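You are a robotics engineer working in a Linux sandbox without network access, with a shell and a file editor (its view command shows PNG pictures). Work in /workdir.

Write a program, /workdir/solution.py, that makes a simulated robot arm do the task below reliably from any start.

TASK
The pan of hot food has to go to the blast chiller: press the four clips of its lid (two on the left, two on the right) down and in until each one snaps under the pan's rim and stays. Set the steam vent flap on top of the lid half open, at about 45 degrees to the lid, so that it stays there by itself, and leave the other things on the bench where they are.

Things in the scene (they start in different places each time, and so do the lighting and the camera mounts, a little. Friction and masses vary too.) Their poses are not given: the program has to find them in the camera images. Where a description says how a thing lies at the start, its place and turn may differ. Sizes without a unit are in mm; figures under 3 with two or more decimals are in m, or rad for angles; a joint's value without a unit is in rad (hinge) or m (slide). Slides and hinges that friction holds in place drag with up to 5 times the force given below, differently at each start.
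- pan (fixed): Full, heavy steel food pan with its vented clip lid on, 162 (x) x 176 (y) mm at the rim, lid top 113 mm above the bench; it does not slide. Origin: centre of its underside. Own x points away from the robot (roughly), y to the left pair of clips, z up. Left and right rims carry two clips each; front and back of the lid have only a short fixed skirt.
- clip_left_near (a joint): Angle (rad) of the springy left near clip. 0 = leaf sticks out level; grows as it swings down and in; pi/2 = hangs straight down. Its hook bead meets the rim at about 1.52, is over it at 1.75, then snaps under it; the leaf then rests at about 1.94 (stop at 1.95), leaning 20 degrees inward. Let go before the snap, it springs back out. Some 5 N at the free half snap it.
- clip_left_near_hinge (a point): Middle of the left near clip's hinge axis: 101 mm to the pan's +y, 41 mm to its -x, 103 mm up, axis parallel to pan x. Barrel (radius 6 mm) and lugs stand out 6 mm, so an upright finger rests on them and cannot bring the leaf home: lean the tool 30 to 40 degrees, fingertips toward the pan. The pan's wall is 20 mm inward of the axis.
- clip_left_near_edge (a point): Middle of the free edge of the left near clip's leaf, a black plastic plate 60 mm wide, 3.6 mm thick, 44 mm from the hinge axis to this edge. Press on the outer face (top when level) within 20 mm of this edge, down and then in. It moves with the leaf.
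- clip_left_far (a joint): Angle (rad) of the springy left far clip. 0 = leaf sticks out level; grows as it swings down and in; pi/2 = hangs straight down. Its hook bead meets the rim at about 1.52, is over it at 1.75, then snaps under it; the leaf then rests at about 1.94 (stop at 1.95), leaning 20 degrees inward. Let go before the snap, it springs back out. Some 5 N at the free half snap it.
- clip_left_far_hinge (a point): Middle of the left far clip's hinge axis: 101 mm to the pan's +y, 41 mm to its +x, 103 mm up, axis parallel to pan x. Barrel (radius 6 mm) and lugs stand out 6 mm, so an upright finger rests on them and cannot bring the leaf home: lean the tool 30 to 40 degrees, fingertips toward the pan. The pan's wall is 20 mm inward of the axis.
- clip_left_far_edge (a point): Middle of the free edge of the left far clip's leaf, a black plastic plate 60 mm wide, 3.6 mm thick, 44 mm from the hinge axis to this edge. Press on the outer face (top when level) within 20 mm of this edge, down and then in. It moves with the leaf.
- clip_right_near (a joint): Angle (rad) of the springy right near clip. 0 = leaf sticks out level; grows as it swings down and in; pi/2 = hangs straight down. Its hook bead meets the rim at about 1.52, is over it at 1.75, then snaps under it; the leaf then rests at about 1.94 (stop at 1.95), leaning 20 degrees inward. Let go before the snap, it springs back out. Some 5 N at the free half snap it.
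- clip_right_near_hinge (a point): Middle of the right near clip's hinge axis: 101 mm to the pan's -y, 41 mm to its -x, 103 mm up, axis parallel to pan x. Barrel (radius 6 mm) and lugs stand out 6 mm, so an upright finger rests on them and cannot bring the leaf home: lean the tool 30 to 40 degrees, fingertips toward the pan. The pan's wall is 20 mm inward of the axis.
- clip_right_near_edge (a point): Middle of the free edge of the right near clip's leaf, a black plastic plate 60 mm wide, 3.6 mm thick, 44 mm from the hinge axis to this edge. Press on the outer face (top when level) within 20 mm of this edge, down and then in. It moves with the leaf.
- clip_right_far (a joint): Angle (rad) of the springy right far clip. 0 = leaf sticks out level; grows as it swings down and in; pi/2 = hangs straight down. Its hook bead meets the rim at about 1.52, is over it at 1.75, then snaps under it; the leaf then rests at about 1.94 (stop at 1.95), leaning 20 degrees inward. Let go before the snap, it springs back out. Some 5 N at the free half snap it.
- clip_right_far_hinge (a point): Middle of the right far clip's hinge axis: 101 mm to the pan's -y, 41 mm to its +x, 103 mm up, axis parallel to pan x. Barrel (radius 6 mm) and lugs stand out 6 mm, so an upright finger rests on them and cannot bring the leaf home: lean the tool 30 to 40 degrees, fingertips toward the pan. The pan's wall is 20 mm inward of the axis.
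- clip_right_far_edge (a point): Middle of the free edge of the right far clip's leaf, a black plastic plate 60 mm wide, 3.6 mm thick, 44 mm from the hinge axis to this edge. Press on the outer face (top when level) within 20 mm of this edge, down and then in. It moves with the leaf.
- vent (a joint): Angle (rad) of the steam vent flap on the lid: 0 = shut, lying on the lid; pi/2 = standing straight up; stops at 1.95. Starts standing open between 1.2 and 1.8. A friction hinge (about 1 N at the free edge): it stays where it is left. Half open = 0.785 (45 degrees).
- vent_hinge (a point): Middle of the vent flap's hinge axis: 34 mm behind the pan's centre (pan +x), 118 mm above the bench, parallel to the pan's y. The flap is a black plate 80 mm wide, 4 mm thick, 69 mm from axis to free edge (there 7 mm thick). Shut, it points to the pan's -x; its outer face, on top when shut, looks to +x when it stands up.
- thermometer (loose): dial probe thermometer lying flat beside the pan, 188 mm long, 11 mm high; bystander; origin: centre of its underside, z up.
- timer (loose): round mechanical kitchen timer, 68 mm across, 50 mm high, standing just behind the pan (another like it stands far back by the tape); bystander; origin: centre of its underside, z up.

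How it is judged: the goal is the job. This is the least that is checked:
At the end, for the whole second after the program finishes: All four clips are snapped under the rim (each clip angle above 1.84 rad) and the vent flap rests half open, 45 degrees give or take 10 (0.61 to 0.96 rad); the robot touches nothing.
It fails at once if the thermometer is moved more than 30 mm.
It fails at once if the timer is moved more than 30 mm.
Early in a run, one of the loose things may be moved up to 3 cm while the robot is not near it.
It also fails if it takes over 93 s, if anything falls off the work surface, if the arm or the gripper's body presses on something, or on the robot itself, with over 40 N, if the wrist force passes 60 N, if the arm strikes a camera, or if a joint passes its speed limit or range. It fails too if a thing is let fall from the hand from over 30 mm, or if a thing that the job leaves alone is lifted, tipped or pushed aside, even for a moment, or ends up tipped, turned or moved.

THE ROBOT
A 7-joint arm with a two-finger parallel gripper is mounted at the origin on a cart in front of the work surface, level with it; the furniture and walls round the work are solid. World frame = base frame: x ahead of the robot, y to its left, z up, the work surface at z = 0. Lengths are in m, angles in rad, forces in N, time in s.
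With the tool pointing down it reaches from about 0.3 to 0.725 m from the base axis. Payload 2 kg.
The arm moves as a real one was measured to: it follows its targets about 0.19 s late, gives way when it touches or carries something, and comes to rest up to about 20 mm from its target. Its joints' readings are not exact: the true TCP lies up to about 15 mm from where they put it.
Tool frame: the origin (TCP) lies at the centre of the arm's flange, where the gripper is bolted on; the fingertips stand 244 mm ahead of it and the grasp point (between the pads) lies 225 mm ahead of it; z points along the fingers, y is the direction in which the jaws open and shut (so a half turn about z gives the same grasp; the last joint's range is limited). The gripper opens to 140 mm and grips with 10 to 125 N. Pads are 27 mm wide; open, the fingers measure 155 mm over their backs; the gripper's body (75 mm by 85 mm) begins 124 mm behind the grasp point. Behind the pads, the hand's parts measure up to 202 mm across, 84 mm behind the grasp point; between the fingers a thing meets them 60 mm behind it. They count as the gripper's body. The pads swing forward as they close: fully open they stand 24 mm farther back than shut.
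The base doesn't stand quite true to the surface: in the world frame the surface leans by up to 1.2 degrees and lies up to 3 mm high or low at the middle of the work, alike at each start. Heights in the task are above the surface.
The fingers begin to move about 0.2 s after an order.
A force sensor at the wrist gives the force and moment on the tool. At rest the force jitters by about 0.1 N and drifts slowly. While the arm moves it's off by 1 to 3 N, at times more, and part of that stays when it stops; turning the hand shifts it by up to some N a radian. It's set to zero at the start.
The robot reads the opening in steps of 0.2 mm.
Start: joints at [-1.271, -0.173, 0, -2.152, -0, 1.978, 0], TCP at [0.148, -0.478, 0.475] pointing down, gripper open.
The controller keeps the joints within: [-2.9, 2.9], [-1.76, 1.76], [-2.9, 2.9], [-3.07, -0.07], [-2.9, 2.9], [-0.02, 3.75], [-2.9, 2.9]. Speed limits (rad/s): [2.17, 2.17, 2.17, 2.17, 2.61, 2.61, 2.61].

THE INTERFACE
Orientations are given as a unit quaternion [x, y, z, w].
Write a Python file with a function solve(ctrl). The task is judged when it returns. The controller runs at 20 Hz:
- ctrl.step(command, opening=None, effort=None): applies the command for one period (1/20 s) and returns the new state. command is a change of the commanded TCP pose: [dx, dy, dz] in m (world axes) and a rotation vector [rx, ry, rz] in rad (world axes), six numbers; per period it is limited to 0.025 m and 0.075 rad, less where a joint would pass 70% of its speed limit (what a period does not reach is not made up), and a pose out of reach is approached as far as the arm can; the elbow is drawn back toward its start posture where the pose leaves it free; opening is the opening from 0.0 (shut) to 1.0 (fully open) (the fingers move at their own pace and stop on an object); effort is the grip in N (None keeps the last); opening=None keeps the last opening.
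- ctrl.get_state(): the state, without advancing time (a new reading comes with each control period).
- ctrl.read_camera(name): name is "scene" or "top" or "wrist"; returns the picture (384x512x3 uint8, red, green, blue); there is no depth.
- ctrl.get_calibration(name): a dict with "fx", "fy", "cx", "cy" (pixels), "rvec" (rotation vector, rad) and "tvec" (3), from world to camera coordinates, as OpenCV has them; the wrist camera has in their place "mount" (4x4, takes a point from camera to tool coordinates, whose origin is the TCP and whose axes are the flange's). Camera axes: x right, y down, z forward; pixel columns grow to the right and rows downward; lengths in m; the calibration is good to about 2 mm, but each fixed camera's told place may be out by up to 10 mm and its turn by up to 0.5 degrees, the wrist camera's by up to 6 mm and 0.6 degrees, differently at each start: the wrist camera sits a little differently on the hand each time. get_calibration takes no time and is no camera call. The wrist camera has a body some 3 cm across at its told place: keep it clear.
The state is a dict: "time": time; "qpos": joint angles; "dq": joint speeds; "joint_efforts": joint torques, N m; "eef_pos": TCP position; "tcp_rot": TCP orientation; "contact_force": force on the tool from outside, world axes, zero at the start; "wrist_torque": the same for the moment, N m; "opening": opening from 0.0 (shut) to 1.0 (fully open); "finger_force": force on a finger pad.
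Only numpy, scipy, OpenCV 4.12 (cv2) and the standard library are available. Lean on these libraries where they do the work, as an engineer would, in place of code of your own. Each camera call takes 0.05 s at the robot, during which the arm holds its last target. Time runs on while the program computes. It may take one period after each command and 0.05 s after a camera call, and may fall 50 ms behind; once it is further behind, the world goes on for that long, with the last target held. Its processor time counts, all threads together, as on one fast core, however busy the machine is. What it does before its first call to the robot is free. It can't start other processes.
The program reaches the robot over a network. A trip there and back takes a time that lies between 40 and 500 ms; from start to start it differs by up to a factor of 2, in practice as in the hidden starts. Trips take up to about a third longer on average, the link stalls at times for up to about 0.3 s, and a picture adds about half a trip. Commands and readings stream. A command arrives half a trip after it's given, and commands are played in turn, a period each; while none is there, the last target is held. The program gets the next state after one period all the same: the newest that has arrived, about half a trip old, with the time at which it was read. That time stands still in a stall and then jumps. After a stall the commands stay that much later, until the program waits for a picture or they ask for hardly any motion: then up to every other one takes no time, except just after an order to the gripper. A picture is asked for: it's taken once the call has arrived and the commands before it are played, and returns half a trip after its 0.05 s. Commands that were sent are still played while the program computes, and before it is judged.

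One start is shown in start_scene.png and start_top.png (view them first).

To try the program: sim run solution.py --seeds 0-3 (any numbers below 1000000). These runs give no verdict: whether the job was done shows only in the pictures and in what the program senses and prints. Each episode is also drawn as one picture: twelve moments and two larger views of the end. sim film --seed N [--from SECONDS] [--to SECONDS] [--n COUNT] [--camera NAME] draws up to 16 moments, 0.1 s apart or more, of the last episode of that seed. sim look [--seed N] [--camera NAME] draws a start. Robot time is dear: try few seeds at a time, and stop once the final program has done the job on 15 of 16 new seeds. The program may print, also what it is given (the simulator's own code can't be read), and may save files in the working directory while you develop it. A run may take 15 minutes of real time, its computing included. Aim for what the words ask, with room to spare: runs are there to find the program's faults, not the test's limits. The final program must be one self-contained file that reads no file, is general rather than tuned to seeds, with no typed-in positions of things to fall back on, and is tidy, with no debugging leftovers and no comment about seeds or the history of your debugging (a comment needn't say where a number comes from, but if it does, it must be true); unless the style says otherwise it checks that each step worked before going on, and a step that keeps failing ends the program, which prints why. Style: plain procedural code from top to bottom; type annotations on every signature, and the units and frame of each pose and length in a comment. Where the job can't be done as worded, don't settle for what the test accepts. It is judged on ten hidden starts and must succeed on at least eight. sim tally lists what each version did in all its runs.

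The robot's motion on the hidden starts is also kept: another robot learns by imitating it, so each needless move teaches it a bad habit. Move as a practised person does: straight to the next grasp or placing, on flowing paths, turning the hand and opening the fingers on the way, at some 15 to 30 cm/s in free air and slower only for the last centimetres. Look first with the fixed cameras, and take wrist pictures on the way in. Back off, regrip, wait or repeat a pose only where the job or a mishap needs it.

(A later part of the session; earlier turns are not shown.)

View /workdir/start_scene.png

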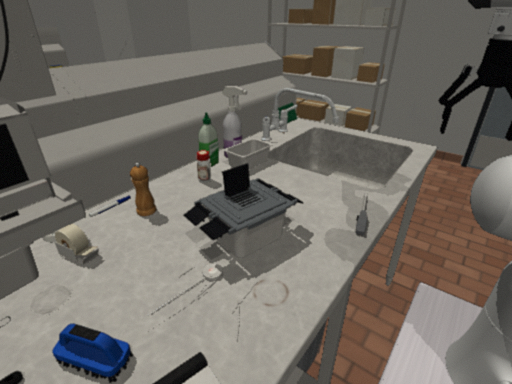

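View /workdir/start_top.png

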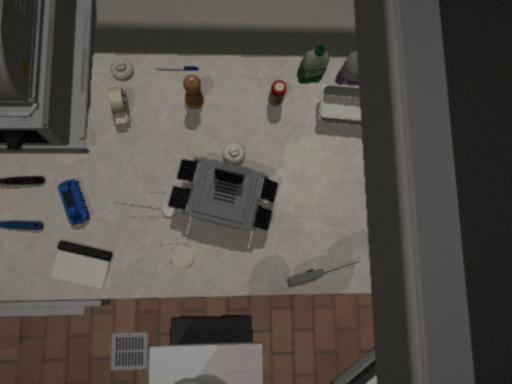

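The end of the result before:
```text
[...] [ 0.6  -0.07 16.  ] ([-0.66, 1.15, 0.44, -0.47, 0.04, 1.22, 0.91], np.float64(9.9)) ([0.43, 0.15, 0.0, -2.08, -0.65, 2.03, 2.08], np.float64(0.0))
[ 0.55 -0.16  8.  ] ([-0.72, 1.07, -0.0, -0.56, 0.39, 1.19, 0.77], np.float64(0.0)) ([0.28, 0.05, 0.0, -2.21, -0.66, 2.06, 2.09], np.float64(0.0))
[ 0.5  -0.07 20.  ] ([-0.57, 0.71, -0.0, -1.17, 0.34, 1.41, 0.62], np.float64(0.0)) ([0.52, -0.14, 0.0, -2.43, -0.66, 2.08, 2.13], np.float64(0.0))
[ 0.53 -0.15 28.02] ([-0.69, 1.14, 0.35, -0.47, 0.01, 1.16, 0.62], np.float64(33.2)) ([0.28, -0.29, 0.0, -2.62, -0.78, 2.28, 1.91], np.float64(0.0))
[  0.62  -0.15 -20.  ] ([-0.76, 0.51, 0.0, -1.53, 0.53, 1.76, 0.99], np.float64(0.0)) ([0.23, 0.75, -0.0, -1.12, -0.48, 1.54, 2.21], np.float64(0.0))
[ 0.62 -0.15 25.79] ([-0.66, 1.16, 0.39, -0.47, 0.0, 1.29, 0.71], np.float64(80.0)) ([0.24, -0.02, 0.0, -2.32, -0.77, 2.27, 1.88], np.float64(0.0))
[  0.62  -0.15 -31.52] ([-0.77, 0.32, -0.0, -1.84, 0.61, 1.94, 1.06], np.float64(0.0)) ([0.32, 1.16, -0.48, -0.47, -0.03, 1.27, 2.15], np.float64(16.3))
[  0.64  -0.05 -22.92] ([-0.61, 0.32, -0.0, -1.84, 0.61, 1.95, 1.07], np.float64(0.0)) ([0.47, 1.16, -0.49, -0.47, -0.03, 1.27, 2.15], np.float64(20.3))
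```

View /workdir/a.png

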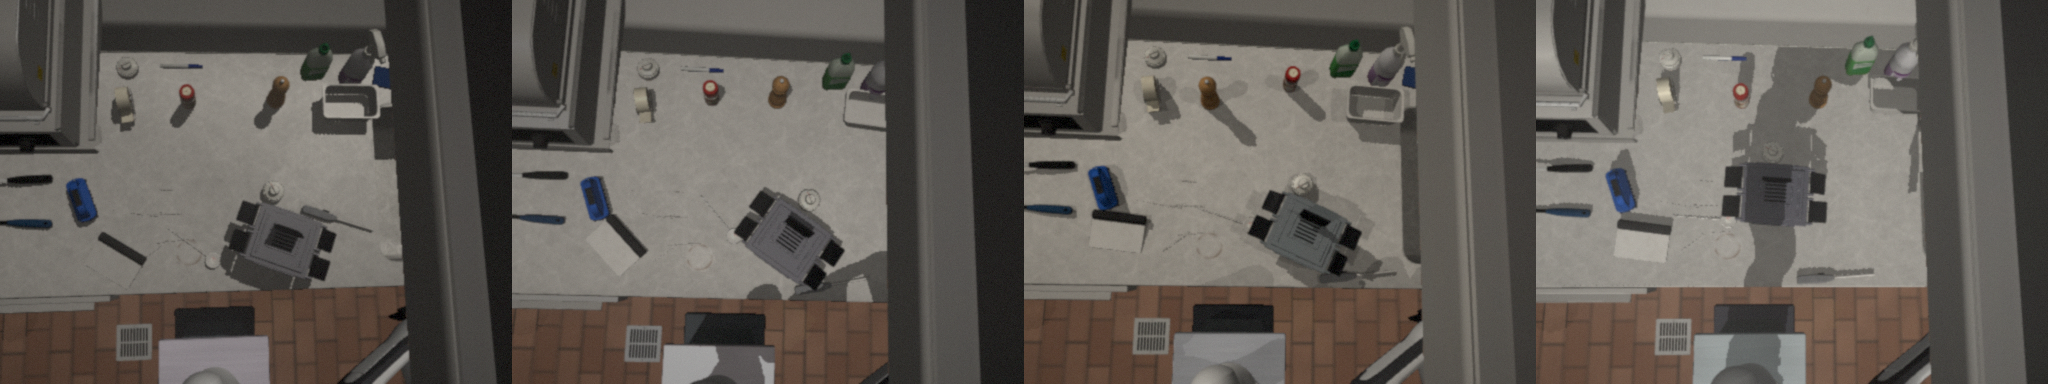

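```bash
cd /workdir; cat > vis.py <<'E'
"""Snap the four lid clips of the food pan shut and set its vent flap half open.

The hand stays half open, jaws along the pan's x, so that one finger presses each clip
of a pair. It shuts the right pair, pushes the flap on its way over the lid, and shuts
the left pair. The top camera finds the pan; wrist pictures place it relative to the
fingers and check each step.

Units are m, rad, N and s. A pose is a 4x4 matrix; "a_in_b" takes points from frame a
to frame b. Frames: world (robot base), tool (flange), camera, and pan (origin under
its centre, x away from the robot, y to the left clips, z up).
"""
from typing import Any, Callable

import cv2
import numpy as np
from scipy.interpolate import CubicSpline
from scipy.ndimage import map_coordinates
from scipy.optimize import least_squares
from scipy.spatial.transform import Rotation

cv2.setNumThreads(1)

# The pan (m, pan frame). Its joints are listed as: left near, left far, right near and
# right far clip, then the vent flap.
LEFT, RIGHT = 1, -1  # sign of a pair's y
CLIP_X, CLIP_Y, CLIP_Z = 0.041, 0.101, 0.103  # middle of a clip's hinge
LEAF_HALF_WIDTH, LEAF_LENGTH, LEAF_HALF_THICK = 0.030, 0.044, 0.0018
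BARREL_RADIUS = 0.005
VENT_X, VENT_Z = 0.034, 0.118  # the flap's hinge
FLAP_HALF_WIDTH, FLAP_LENGTH, FLAP_HALF_THICK = 0.040, 0.069, 0.002
LIP_START, LIP_OUT = 0.063, 0.005  # the flap's thick edge: from the axis, out of its plane
LID_HALF_X, LID_HALF_Y, LID_Z = 0.083, 0.090, 0.113
SLOT_X0, SLOT_PITCH, SLOT_HALF_WIDTH, SLOT_HALF_LENGTH = -0.022, 0.011, 0.0022, 0.028
VENT = 4  # index of the flap among the joints

# The hand (m, tool frame).
STROKE, PAD_HALF_WIDTH, PAD_THICK = 0.140, 0.0135, 0.007
OPENING = 0.5  # share of the stroke that puts a finger on each clip of a pair
TIP_Z_OPEN, TIP_Z = 0.220, 0.2395  # fingertips when fully open, and at OPENING

# How a part of a model shows in a picture.
BLACK, GREY, HAND = 1, 2, 3  # outline is fitted / only hides others / hides and is black

Parts = list[np.ndarray]  # convex solids as their corners, hindmost first


# ---------------------------------------------------------------- geometry

def make_pose(rotation: Rotation, position: np.ndarray) -> np.ndarray:
    """The pose with this rotation and position (m)."""
    pose = np.eye(4)
    pose[:3, :3], pose[:3, 3] = rotation.as_matrix(), position
    return pose


def transform(pose: np.ndarray, points: np.ndarray) -> np.ndarray:
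    """Points (m) taken through a pose."""
    return points @ pose[:3, :3].T + pose[:3, 3]


def project(points: np.ndarray, lens: dict) -> np.ndarray:
    """Pixels of points (m, camera frame)."""
    return points[..., :2] / points[..., 2:] * (lens["fx"], lens["fy"]) + (lens["cx"], lens["cy"])


def box(xs: tuple, ys: tuple, zs: tuple) -> np.ndarray:
    """Corners of the box between these limits (m)."""
    return np.array([(x, y, z) for x in xs for y in ys for z in zs])


def pan_parts(joints: np.ndarray) -> Parts:
    """Four leaves, four barrels, the lid, five slots, the flap and its lip (m, pan frame)."""
    leaves, barrels = [], []
    for angle, (side, end) in zip(joints, ((LEFT, -1), (LEFT, 1), (RIGHT, -1), (RIGHT, 1))):
        hinge = (end * CLIP_X, side * CLIP_Y, CLIP_Z)
        c, s = np.cos(angle), np.sin(angle)
        leaves.append(LEAF @ np.array([[1, 0, 0], [0, side * c, -s], [0, side * s, c]]) + hinge)
        barrels.append(BARREL + hinge)
    c, s = np.cos(joints[VENT]), np.sin(joints[VENT])
    swing = np.array([[-c, 0, s], [0, 1, 0], [s, 0, c]])
    return leaves + barrels + [LID] + SLOTS + [p @ swing + (VENT_X, 0, VENT_Z) for p in FLAP]


def hand_parts(opening: float, tip_z: float) -> Parts:
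    """The two pads, then generous hulls of the rest of the hand (m, tool frame)."""
    gap = opening * STROKE / 2
    pad = box((-PAD_HALF_WIDTH, PAD_HALF_WIDTH), (gap, gap + PAD_THICK), (tip_z - 0.065, tip_z))
    knuckle = box((-0.016, 0.016), (gap + 0.002, gap + 0.030), (tip_z - 0.070, tip_z - 0.036))
    links = np.vstack([box((-0.020, 0.020), (gap - 0.003, gap + 0.040), (tip_z - 0.058,)),
                       box((-0.020, 0.020), (0.012, 0.075), (0.080,))])
    palm = box((-0.038, 0.038), (-0.060, 0.060), (0.060, 0.098))
    return [p * (1, side, 1) for p in (pad, knuckle, links) for side in (1, -1)] + [palm]


def build() -> None:
    global LEAF, BARREL, LID, SLOTS, FLAP
    LEAF = box((-LEAF_HALF_WIDTH, LEAF_HALF_WIDTH), (0, LEAF_LENGTH), (-LEAF_HALF_THICK, LEAF_HALF_THICK))
    BARREL = np.array([(x, BARREL_RADIUS * np.cos(a), BARREL_RADIUS * np.sin(a))
                       for x in (-LEAF_HALF_WIDTH, LEAF_HALF_WIDTH) for a in np.arange(12) * np.pi / 6])
    LID = box((-LID_HALF_X, LID_HALF_X), (-LID_HALF_Y, LID_HALF_Y), (CLIP_Z, LID_Z - 0.003))
    SLOTS = [box((x - SLOT_HALF_WIDTH, x + SLOT_HALF_WIDTH), (-SLOT_HALF_LENGTH, SLOT_HALF_LENGTH), (LID_Z,))
             for x in SLOT_X0 + SLOT_PITCH * np.arange(5)]
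    FLAP = [box((0, FLAP_LENGTH), (-FLAP_HALF_WIDTH, FLAP_HALF_WIDTH), (-FLAP_HALF_THICK, FLAP_HALF_THICK)),
            box((LIP_START, FLAP_LENGTH), (-FLAP_HALF_WIDTH, FLAP_HALF_WIDTH), (-FLAP_HALF_THICK, LIP_OUT))]
build()
PAN_SHADES = [BLACK] * 8 + [GREY] + [BLACK] * 7
JOINT_PARTS = ([0], [1], [2], [3], [14, 15])  # the parts that each joint moves


# ---------------------------------------------------------------- vision

def log_grey(picture: np.ndarray) -> np.ndarray:
    """Log brightness, in which an edge is as strong in shadow as in full light."""
    grey = cv2.cvtColor(picture, cv2.COLOR_RGB2GRAY).astype(np.float32)
    return np.log(cv2.GaussianBlur(grey, (0, 0), 0.6) + 15)


def lookup(image: np.ndarray, pixels: np.ndarray, order: int = 1) -> np.ndarray:
    """The image's values at these pixels."""
    return map_coordinates(image, (pixels[..., 1], pixels[..., 0]), order=order, mode="nearest")


def paint(shapes: Parts, size: tuple) -> tuple[np.ndarray, list[np.ndarray]]:
    """Which shape (pixels) shows at each pixel, counted from 1, and each outline's corners."""
    labels = np.zeros(size, np.uint8)
    hulls = [cv2.convexHull(s.astype(np.float32), returnPoints=False).ravel() for s in shapes]
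    for label, (shape, hull) in enumerate(zip(shapes, hulls), 1):
        cv2.fillConvexPoly(labels, np.round(shape[hull] * 16).astype(np.int32), label, shift=4)
    return labels, hulls


def outline(shapes: Parts, shades: list[int], size: tuple) -> tuple[np.ndarray, ...]:
    """Points where a black shape (pixels) should stand out against something lighter.

    Returns for each point its shape, its weights on the stacked corners of all shapes,
    and the outward normal.
    """
    labels, hulls = paint(shapes, size)
    corners = np.vstack(shapes)
    offsets = np.cumsum([0] + [len(s) for s in shapes])
    rings = [h + o for h, o, shade in zip(hulls, offsets, shades) if shade == BLACK]
    first = np.concatenate(rings)
    second = np.concatenate([np.roll(r, -1) for r in rings])
    counts = (np.linalg.norm(corners[second] - corners[first], axis=1) / 3).astype(int)
    along = np.concatenate([(np.arange(n) + 0.5) / max(n, 1) for n in counts])
    first, second = np.repeat(first, counts), np.repeat(second, counts)
    owner = np.searchsorted(offsets, first, side="right") - 1
    edge = corners[second] - corners[first]
    normals = edge[:, ::-1] * (1, -1) / np.linalg.norm(edge, axis=1, keepdims=True)
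    points = corners[first] + along[:, None] * edge

    shade_at = np.array([0] + shades)
    seen = np.all((points > 4) & (points < np.array(size[::-1]) - 5), axis=1)
    seen &= lookup(labels, points - normals, 0) == owner + 1
    seen &= np.isin(shade_at[lookup(labels, points + 2 * normals, 0)], (0, GREY))
    weights = np.zeros((len(points), len(corners)))
    rows = np.arange(len(points))
    weights[rows, first], weights[rows, second] = 1 - along, along
    return owner[seen], weights[seen], normals[seen]


def align(image: np.ndarray, draw: Callable[[np.ndarray], Parts], shades: list[int], guess: np.ndarray,
          spread: np.ndarray, reaches: tuple) -> tuple[np.ndarray, float]:
    """Fit the parameters of `draw` (pixel shapes) to the image's edges.

    `spread` says how far each parameter may be from the guess; edges are sought within
    each of `reaches` (pixels) in turn. Also returns the share of the outline that fits.
    """
    values = guess
    for reach in reaches:
        shapes = draw(values)
        corners = np.vstack(shapes)
        _, weights, normals = outline(shapes, shades, image.shape)
        steps = np.arange(-reach, reach + 0.1, 0.25)
        rays = (weights @ corners)[:, None] + steps[:, None] * normals[:, None]
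        grey = np.exp(image)
        outer, inner = lookup(grey, rays + 0.75 * normals[:, None]), lookup(grey, rays - 0.75 * normals[:, None])
        rise = (outer - inner) / np.sqrt(outer + inner) / np.sqrt(2 * inner.min(axis=1, keepdims=True))
        rise = np.log(outer / inner)
        best = np.argmax(rise * (1 - 0.5 * (steps / reach) ** 2), axis=1)
        found = rise[np.arange(len(best)), best] > 0.12
        if found.sum() < 20:
            return values, 0.0
        slopes = np.stack([np.vstack(draw(values + 0.01 * d)) - corners for d in np.diag(spread)], axis=-1) / 0.01
        moves = np.einsum("nk,nkp->np", normals, np.tensordot(weights, slopes, 1))[found]
        system = np.vstack([moves, np.eye(len(guess))])
        wanted = np.r_[steps[best][found], (guess - values) / spread]
        fit = least_squares(lambda x: system @ x - wanted, np.zeros(len(guess)), jac=lambda x: system.copy(),
                            loss="cauchy", f_scale=max(0.6, reach / 4), max_nfev=12)
        values = values + fit.x * spread
    return values, float(np.sum(np.abs(fit.fun[:found.sum()]) < 1.2) / len(found))


def calibrate_mount(picture: np.ndarray, lens: dict, opening: float) -> tuple[np.ndarray, float]:
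    """camera_in_tool, moved so that the open fingertips fall where the picture shows them."""
    tool_in_camera = np.linalg.inv(lens["mount"])
    parts = hand_parts(opening, TIP_Z_OPEN)

    def draw(shift: np.ndarray) -> Parts:
        return [project(transform(tool_in_camera, p - shift), lens) for p in parts]

    shift, share = align(log_grey(picture), draw, [BLACK] * 2 + [HAND] * 5, np.zeros(3), np.full(3, 0.005), (14, 8, 3, 2))
    return make_pose(Rotation.identity(), shift) @ lens["mount"], share


def inspect_pan(picture, lens, camera_in_tool, pan_in_tool, joints):
    image = log_grey(picture)
    tool_in_camera = np.linalg.inv(camera_in_tool)
    hand = [project(transform(tool_in_camera, p), lens) for p in hand_parts(OPENING, TIP_Z)]
    shades = PAN_SHADES + [HAND] * len(hand)
    pan_in_camera = tool_in_camera @ pan_in_tool
    centre = np.array([0, 0, LID_Z])

    def nudge(values):
        turn = Rotation.from_rotvec(values[3:6])
        return make_pose(turn, values[:3] + centre - turn.apply(centre))

    def draw(values):
        parts = pan_parts(values[6:])
        pixels = project(transform(pan_in_camera @ nudge(values), np.vstack(parts)), lens)
        return np.split(pixels, np.cumsum([len(p) for p in parts[:-1]])) + hand

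    # slide
    values = np.r_[np.zeros(6), joints]
    labels, _ = paint(draw(values), image.shape)
    shade = np.array([0] + shades)[labels]
    expected = np.array([0, -1, -0.35, 0], np.float32)[paint(draw(values)[:len(PAN_SHADES)], image.shape)[0].clip(0, 0)]
    expected = np.array([0] + [-1 if s == BLACK else -0.3 for s in PAN_SHADES], np.float32)[paint(draw(values)[:len(PAN_SHADES)], image.shape)[0]]
    free = cv2.erode((shade != HAND).astype(np.float32), np.ones((5, 5)))
    local = cv2.blur(image * free, (61, 61)) / (cv2.blur(free, (61, 61)) + 1e-6)
    reach = 44
    detail = cv2.copyMakeBorder((image - local) * free, *[reach] * 4, cv2.BORDER_CONSTANT)
    match = cv2.matchTemplate(detail, expected - cv2.blur(expected, (61, 61)), cv2.TM_CCORR)
    slide = np.array(cv2.minMaxLoc(match)[3]) - reach
    depth = transform(pan_in_camera, centre)[2]
    rows = pan_in_camera[:3, :3]
    middle = transform(pan_in_camera, centre)
    flat = (rows[:2, :2] - np.outer(middle[:2] / middle[2], rows[2, :2])) * lens["fx"] / middle[2]
    values[:2] = np.linalg.solve(flat, slide)

    def scan(values):
        angles = np.linspace(0.05, 1.95, 28)
        scores = []
        for angle in angles:
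            shapes = draw(np.r_[values[:6], np.full(5, angle)])
            owner, weights, normals = outline(shapes, shades, image.shape)
            points = weights @ np.vstack(shapes)
            contrast = np.minimum(lookup(image, points + 3 * normals) - lookup(image, points - 2.5 * normals), 0.9) - 0.3
            scores.append([contrast[np.isin(owner, moved)].sum() for moved in JOINT_PARTS])
        global SC
        SC = np.array(scores)
        return np.r_[values[:6], angles[np.argmax(scores, axis=0)]]

    spread = np.array([0.01] * 3 + [0.01, 0.01, 0.05] + [0.2] * 5)
    values, _ = align(image, draw, shades, values, spread, (6, 4))
    values[3:5] = 0
    values = scan(values)
    values, share = align(image, draw, shades, values, spread, (5, 3, 2))
    global DBG
    DBG = (draw(values), shades, values)
    return pan_in_tool @ nudge(values), values[6:], share
E
cat > t.py <<'E'
from vis import *
import vis,glob,pickle,time
np.set_printoptions(suppress=True,precision=2,linewidth=160)
def overlay(im,shapes,shades,k=2):
    o=cv2.resize((255*(im/255)**.6).astype(np.uint8),None,fx=k,fy=k,interpolation=cv2.INTER_CUBIC)
    ow,w,n=outline(shapes,shades,im.shape[:2])
    for p in w@np.vstack(shapes): cv2.circle(o,tuple(np.round((p+.5)*k-.5).astype(int).tolist()),1,(255,0,0),-1)
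    for s,h in zip(shapes,shades):
        if h==HAND: cv2.polylines(o,[cv2.convexHull(((s+.5)*k).astype(np.int32))],True,(0,255,0))
    return o
def tool(s): return make_pose(Rotation.from_quat(s['tcp_rot']),s['eef_pos'])
if __name__=='__main__':
  for f in sorted(glob.glob('d/cap*')):
    D=pickle.load(open(f,'rb'));t=time.time();m,sh=calibrate_mount(D['wrist'],D['wrist_c'],1.);print((m-D['wrist_c']['mount'])[:3,3]*1000,sh,time.time()-t)
  rows=[]
  for f in sorted(glob.glob('d/ex*')):
    L=pickle.load(open(f,'rb'));W=[p for p in L['pics'] if p[1]=='wrist'];c=L['wrist_c']
    m,sh=calibrate_mount(W[0][2],c,1.)
    row=[overlay(W[0][2],[project(transform(np.linalg.inv(m),p),c) for p in hand_parts(1,.22)],[1,1]+[3]*5)]
    x,y,yaw=L['pan'];pan=make_pose(Rotation.from_euler('z',yaw),[x,y,0]);j=np.array([.5]*4+[1.5]);print(x,y,yaw*57.3)
    for p in W[1:]:
        T=tool(p[4]);t=time.time();pt,j2,sh=inspect_pan(p[2],c,m,np.linalg.inv(T)@pan,j);P=T@pt
        print(p[0],transform(P,np.array([0,0,.113]))*1000,np.degrees(Rotation.from_matrix(P[:3,:3]).as_euler('xyz')),j2,round(sh,2),round(time.time()-t,3))
        if p[0]=='right':pan=P;j=j2
        row.append(overlay(p[2],*vis.DBG[:2]))
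    rows.append(np.hstack([r[:680,250:760] for r in row]))
  cv2.imwrite('a.png',np.vstack(rows)[...,::-1])
E
OMP_NUM_THREADS=1 python3 t.py
```

View /workdir/a.png

```text
[-3.9   2.09  2.04] 0.8363636363636363 0.010410070419311523
[-3.38 -3.44  0.95] 0.9230769230769231 0.007751941680908203
[-4.65  2.04 -0.45] 0.7884615384615384 0.007544279098510742
[-0.88  0.72  2.85] 0.8461538461538461 0.006960391998291016
[ 0.14  0.84 -4.72] 0.9285714285714286 0.006899595260620117
[ 3.44  2.36 -1.64] 0.9761904761904762 0.007210731506347656
[-1.46  2.52  4.79] 0.7818181818181819 0.007277727127075195
[-1.78 -0.49  1.85] 0.7884615384615384 0.006920576095581055
0.6160000000000003 -0.1519999999999997 -20.001473227855016
right [ 621.15 -165.09  111.8 ] [ -2.19   0.19 -21.88] [-0.08  0.11  0.05  0.48  1.25] 0.92 0.071
vent [ 622.53 -165.82  113.86] [  0.43  -0.01 -22.59] [-0.03  0.12  0.05  0.05  1.24] 0.91 0.064
left [ 622.13 -166.45  130.7 ] [ -2.2   -3.57 -21.54] [0.06 0.3  0.05 0.05 0.05] 1.0 0.058
0.6120000000000003 -0.08399999999999963 -16.001178582284012
right [614.53 -89.97 113.39] [ -0.77  -1.   -16.46] [0.61 0.4  0.36 0.34 1.56] 0.91 0.072
vent [616.59 -91.44 112.44] [ -0.88  -0.33 -16.26] [0.53 0.26 0.05 0.05 1.56] 0.87 0.066
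left [619.93 -89.48 125.04] [  1.27  -4.71 -14.44] [0.68 0.48 0.05 0.05 0.59] 0.98 0.069
0.5040000000000002 -0.20799999999999974 -36.00265181013903
right [ 512.77 -222.    111.63] [ -0.01  -0.24 -35.74] [0.4  0.25 0.06 0.34 1.64] 0.88 0.078
vent [ 515.77 -225.12  112.8 ] [ -0.42  -0.14 -35.79] [0.29 0.1  0.05 0.05 1.55] 0.89 0.066
left [ 514.92 -222.95  125.13] [  0.03  -1.66 -36.95] [0.5  0.3  0.05 0.05 0.05] 1.0 0.062
```

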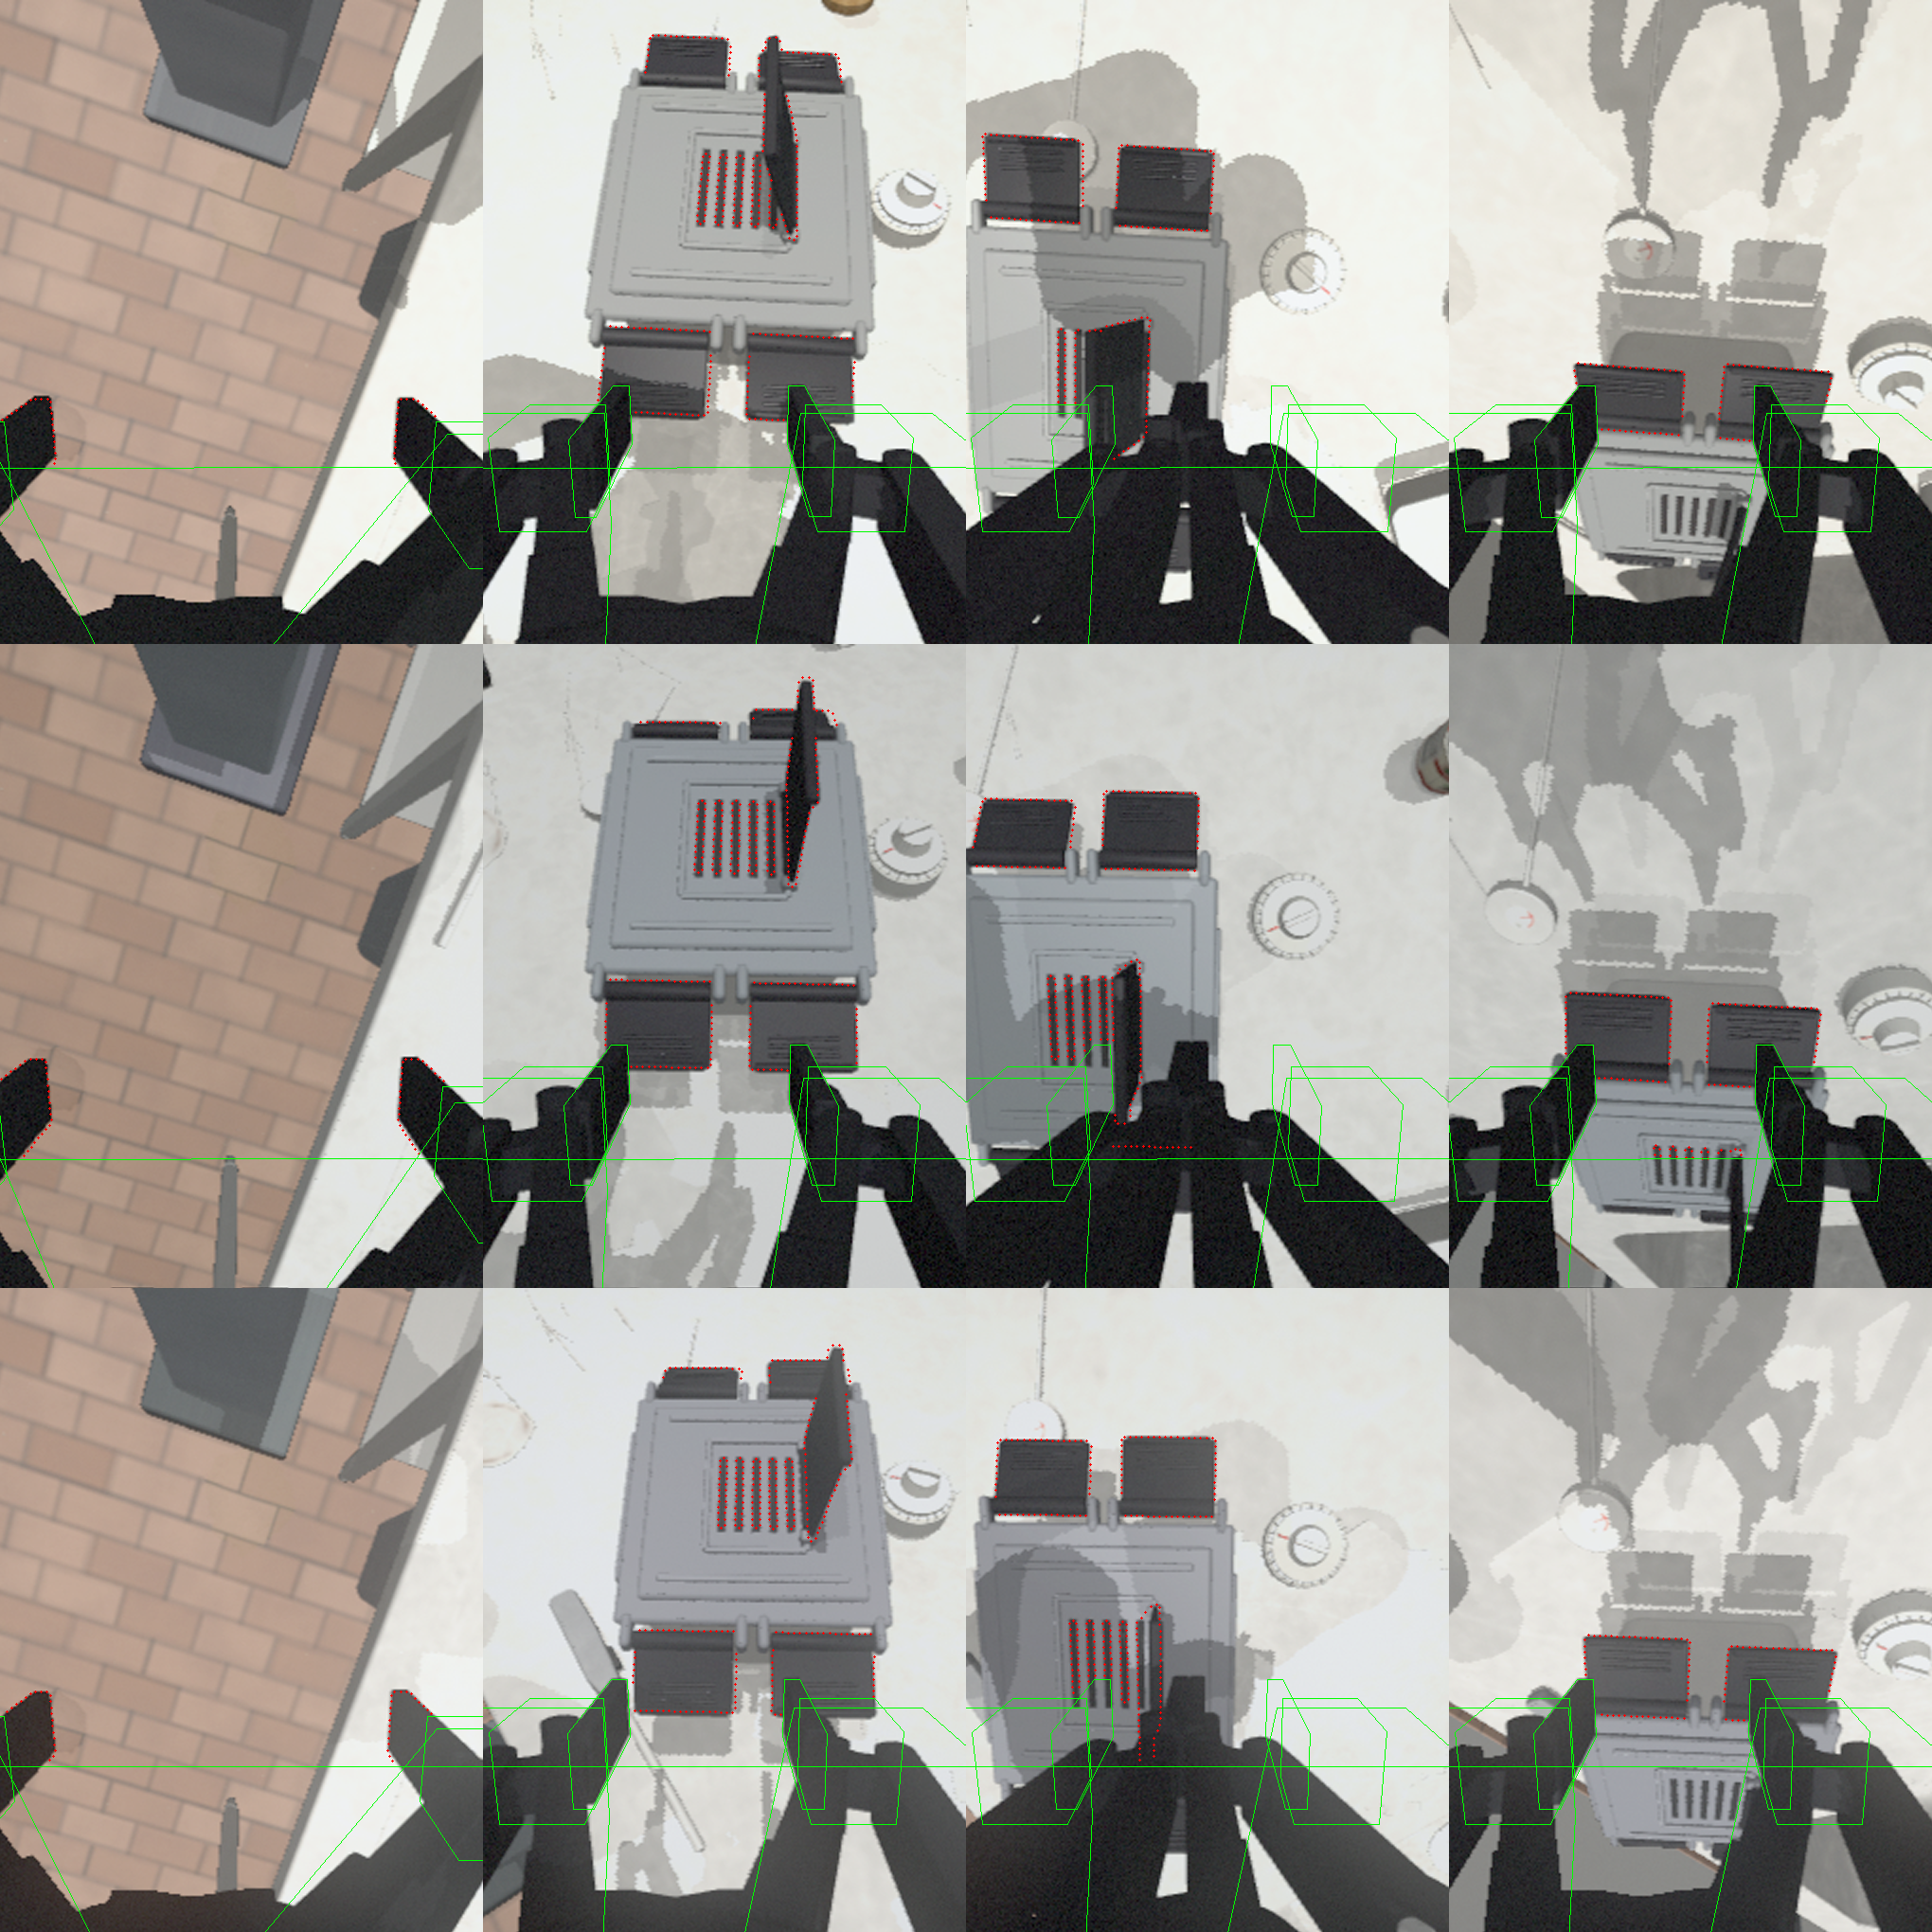

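```bash
cd /workdir; python3 - <<'E'
s=open('vis.py').read()
s=s.replace('''        rise = (outer - inner) / np.sqrt(outer + inner) / np.sqrt(2 * inner.min(axis=1, keepdims=True))
        rise = np.log(outer / inner)
        best = np.argmax(rise * (1 - 0.5 * (steps / reach) ** 2), axis=1)
        found = rise[np.arange(len(best)), best] > 0.12
''','''        contrast = np.log(outer / inner)
        best = np.argmax(contrast * (1 - 0.5 * (steps / reach) ** 2), axis=1)
        found = contrast[np.arange(len(best)), best] > 0.12
        # The ratio picks the edge, but peaks on its dark side; the difference centres it.
        best = np.argmax((outer - inner) * (np.abs(steps - steps[best, None]) <= 1), axis=1)
''')
s=s.replace("palm = box((-0.038, 0.038), (-0.060, 0.060), (0.060, 0.098))","palm = box((-0.020, 0.038), (-0.060, 0.060), (0.060, 0.098))")
s=s.replace("(gap + 0.002, gap + 0.030), (tip_z - 0.070, tip_z - 0.036))","(gap + 0.007, gap + 0.030), (tip_z - 0.070, tip_z - 0.040))")
s=s.replace("box((-0.020, 0.020), (gap - 0.003, gap + 0.040), (tip_z - 0.058,))","box((-0.016, 0.016), (gap, gap + 0.055), (tip_z - 0.058,))")
s=s.replace("box((-0.020, 0.020), (0.012, 0.075), (0.080,))","box((-0.020, 0.020), (0.010, 0.075), (0.080,))")
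open('vis.py','w').write(s)
E
cat > geo.py <<'E'
from t import *
names=['LEAF_HALF_WIDTH','LEAF_LENGTH','BARREL_RADIUS','SLOT_X0','SLOT_PITCH','SLOT_HALF_WIDTH','SLOT_HALF_LENGTH','LID_Z','FLAP_HALF_WIDTH','FLAP_LENGTH','FLAP_HALF_THICK','LIP_OUT']
def views():
  for f in sorted(glob.glob('d/ex*')):
    L=pickle.load(open(f,'rb'));W=[p for p in L['pics'] if p[1]=='wrist'];c=L['wrist_c']
    m,sh=calibrate_mount(W[0][2],c,1.)
    x,y,yaw=L['pan'];pan=make_pose(Rotation.from_euler('z',yaw),[x,y,0]);j=np.array([.5]*4+[1.5])
    for k,p in enumerate(W[1:]):
        T=tool(p[4]);pt,j2,sh=inspect_pan(p[2],c,m,np.linalg.inv(T)@pan,j);P=T@pt
        if k==0:pan=P;j=j2
        yield f,p[2],c,m,pt,j,T
def bundle(V,names):
  g0=np.array([getattr(vis,n) for n in names]);fs=sorted({v[0] for v in V})
  X=np.zeros(len(names)+6*len(V)+5*len(fs))
  def draw(X,i):
    for n,v in zip(names,g0+X[:len(names)]*.001):setattr(vis,n,v)
    build();f,im,c,m,pt,j,T=V[i];a=X[len(names)+6*i:][:6]*[.001,.001,.001,.005,.005,.005]
    j=[v for v in V if v[0]==f][0][5]+X[len(names)+6*len(V)+5*fs.index(f):][:5]*.02
    P=pt@make_pose(Rotation.from_rotvec(a[3:]),a[:3]);M=np.linalg.inv(m)
    return [project(transform(M@P,p),c) for p in pan_parts(j)]+[project(transform(M,p),c) for p in hand_parts(.5,TIP_Z)],P,j
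  for reach in(3,2,2,1.5):
    O=[]
    for i,v in enumerate(V):
        sh=draw(X,i)[0];ow,w,n=outline(sh,PAN_SHADES+[3]*7,(384,512));g=np.exp(log_grey(v[1]));p=w@np.vstack(sh)
        st=np.arange(-reach,reach+.01,.1);r=p[:,None]+st[:,None]*n[:,None];d=lookup(g,r+.75*n[:,None])-lookup(g,r-.75*n[:,None]);k=d.max(1)>8
        O.append((w[k],n[k],(p+n*st[d.argmax(1)][:,None])[k]))
    fn=lambda X:np.concatenate([((w@np.vstack(draw(X,i)[0])-t)*n).sum(1) for i,(w,n,t) in enumerate(O)]+[X*.1])
    s=least_squares(fn,X,loss='cauchy',f_scale=.5,max_nfev=12);X=s.x
  print(dict(zip(names,(g0*1000+X[:len(names)]).round(2).tolist())),np.median(abs(s.fun)))
  for i,v in enumerate(V):
    _,P,j=draw(X,i);P=v[6]@P;print(transform(P,np.array([0,0,.113]))*1000,np.degrees(Rotation.from_matrix(P[:3,:3]).as_euler('xyz')),j)
  return [overlay(v[1],draw(X,i)[0],PAN_SHADES+[3]*7,3)[:960,480:1100] for i,v in enumerate(V)]
if __name__=='__main__':
  o=bundle(list(views()),names)
  cv2.imwrite('a.png',np.vstack([np.hstack(o[:3]),np.hstack(o[3:6])])[...,::-1])
E
OMP_NUM_THREADS=1 python3 geo.py
```

View /workdir/a.png

```text
{'LEAF_HALF_WIDTH': 29.74, 'LEAF_LENGTH': 44.86, 'BARREL_RADIUS': 6.76, 'SLOT_X0': -20.3, 'SLOT_PITCH': 11.0, 'SLOT_HALF_WIDTH': 2.48, 'SLOT_HALF_LENGTH': 30.05, 'LID_Z': 113.62, 'FLAP_HALF_WIDTH': 36.86, 'FLAP_LENGTH': 70.32, 'FLAP_HALF_THICK': 2.78, 'LIP_OUT': 4.23} 0.17871136352122757
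[ 619.08 -166.97  115.2 ] [ -0.32  -0.73 -21.96] [0.05 0.25 0.15 0.58 1.3 ]
[ 624.16 -165.42  125.92] [ -2.84  -0.76 -21.92] [0.05 0.25 0.15 0.58 1.3 ]
[ 622.58 -165.16  127.45] [  0.19  -3.02 -21.78] [0.05 0.25 0.15 0.58 1.3 ]
[612.55 -91.5  113.78] [ -0.64  -0.8  -15.9 ] [0.59 0.37 0.4  0.16 1.6 ]
[617.4  -90.66 121.45] [ -1.81  -1.19 -16.1 ] [0.59 0.37 0.4  0.16 1.6 ]
[618.01 -89.2  127.42] [ -0.51  -3.46 -15.65] [0.59 0.37 0.4  0.16 1.6 ]
[ 509.85 -223.24  112.41] [  0.01  -0.98 -35.75] [0.37 0.23 0.46 0.03 1.69]
[ 515.71 -224.6   119.46] [ -0.87  -1.39 -35.89] [0.37 0.23 0.46 0.03 1.69]
[ 517.38 -223.99  124.77] [  0.17  -3.23 -35.5 ] [0.37 0.23 0.46 0.03 1.69]
```

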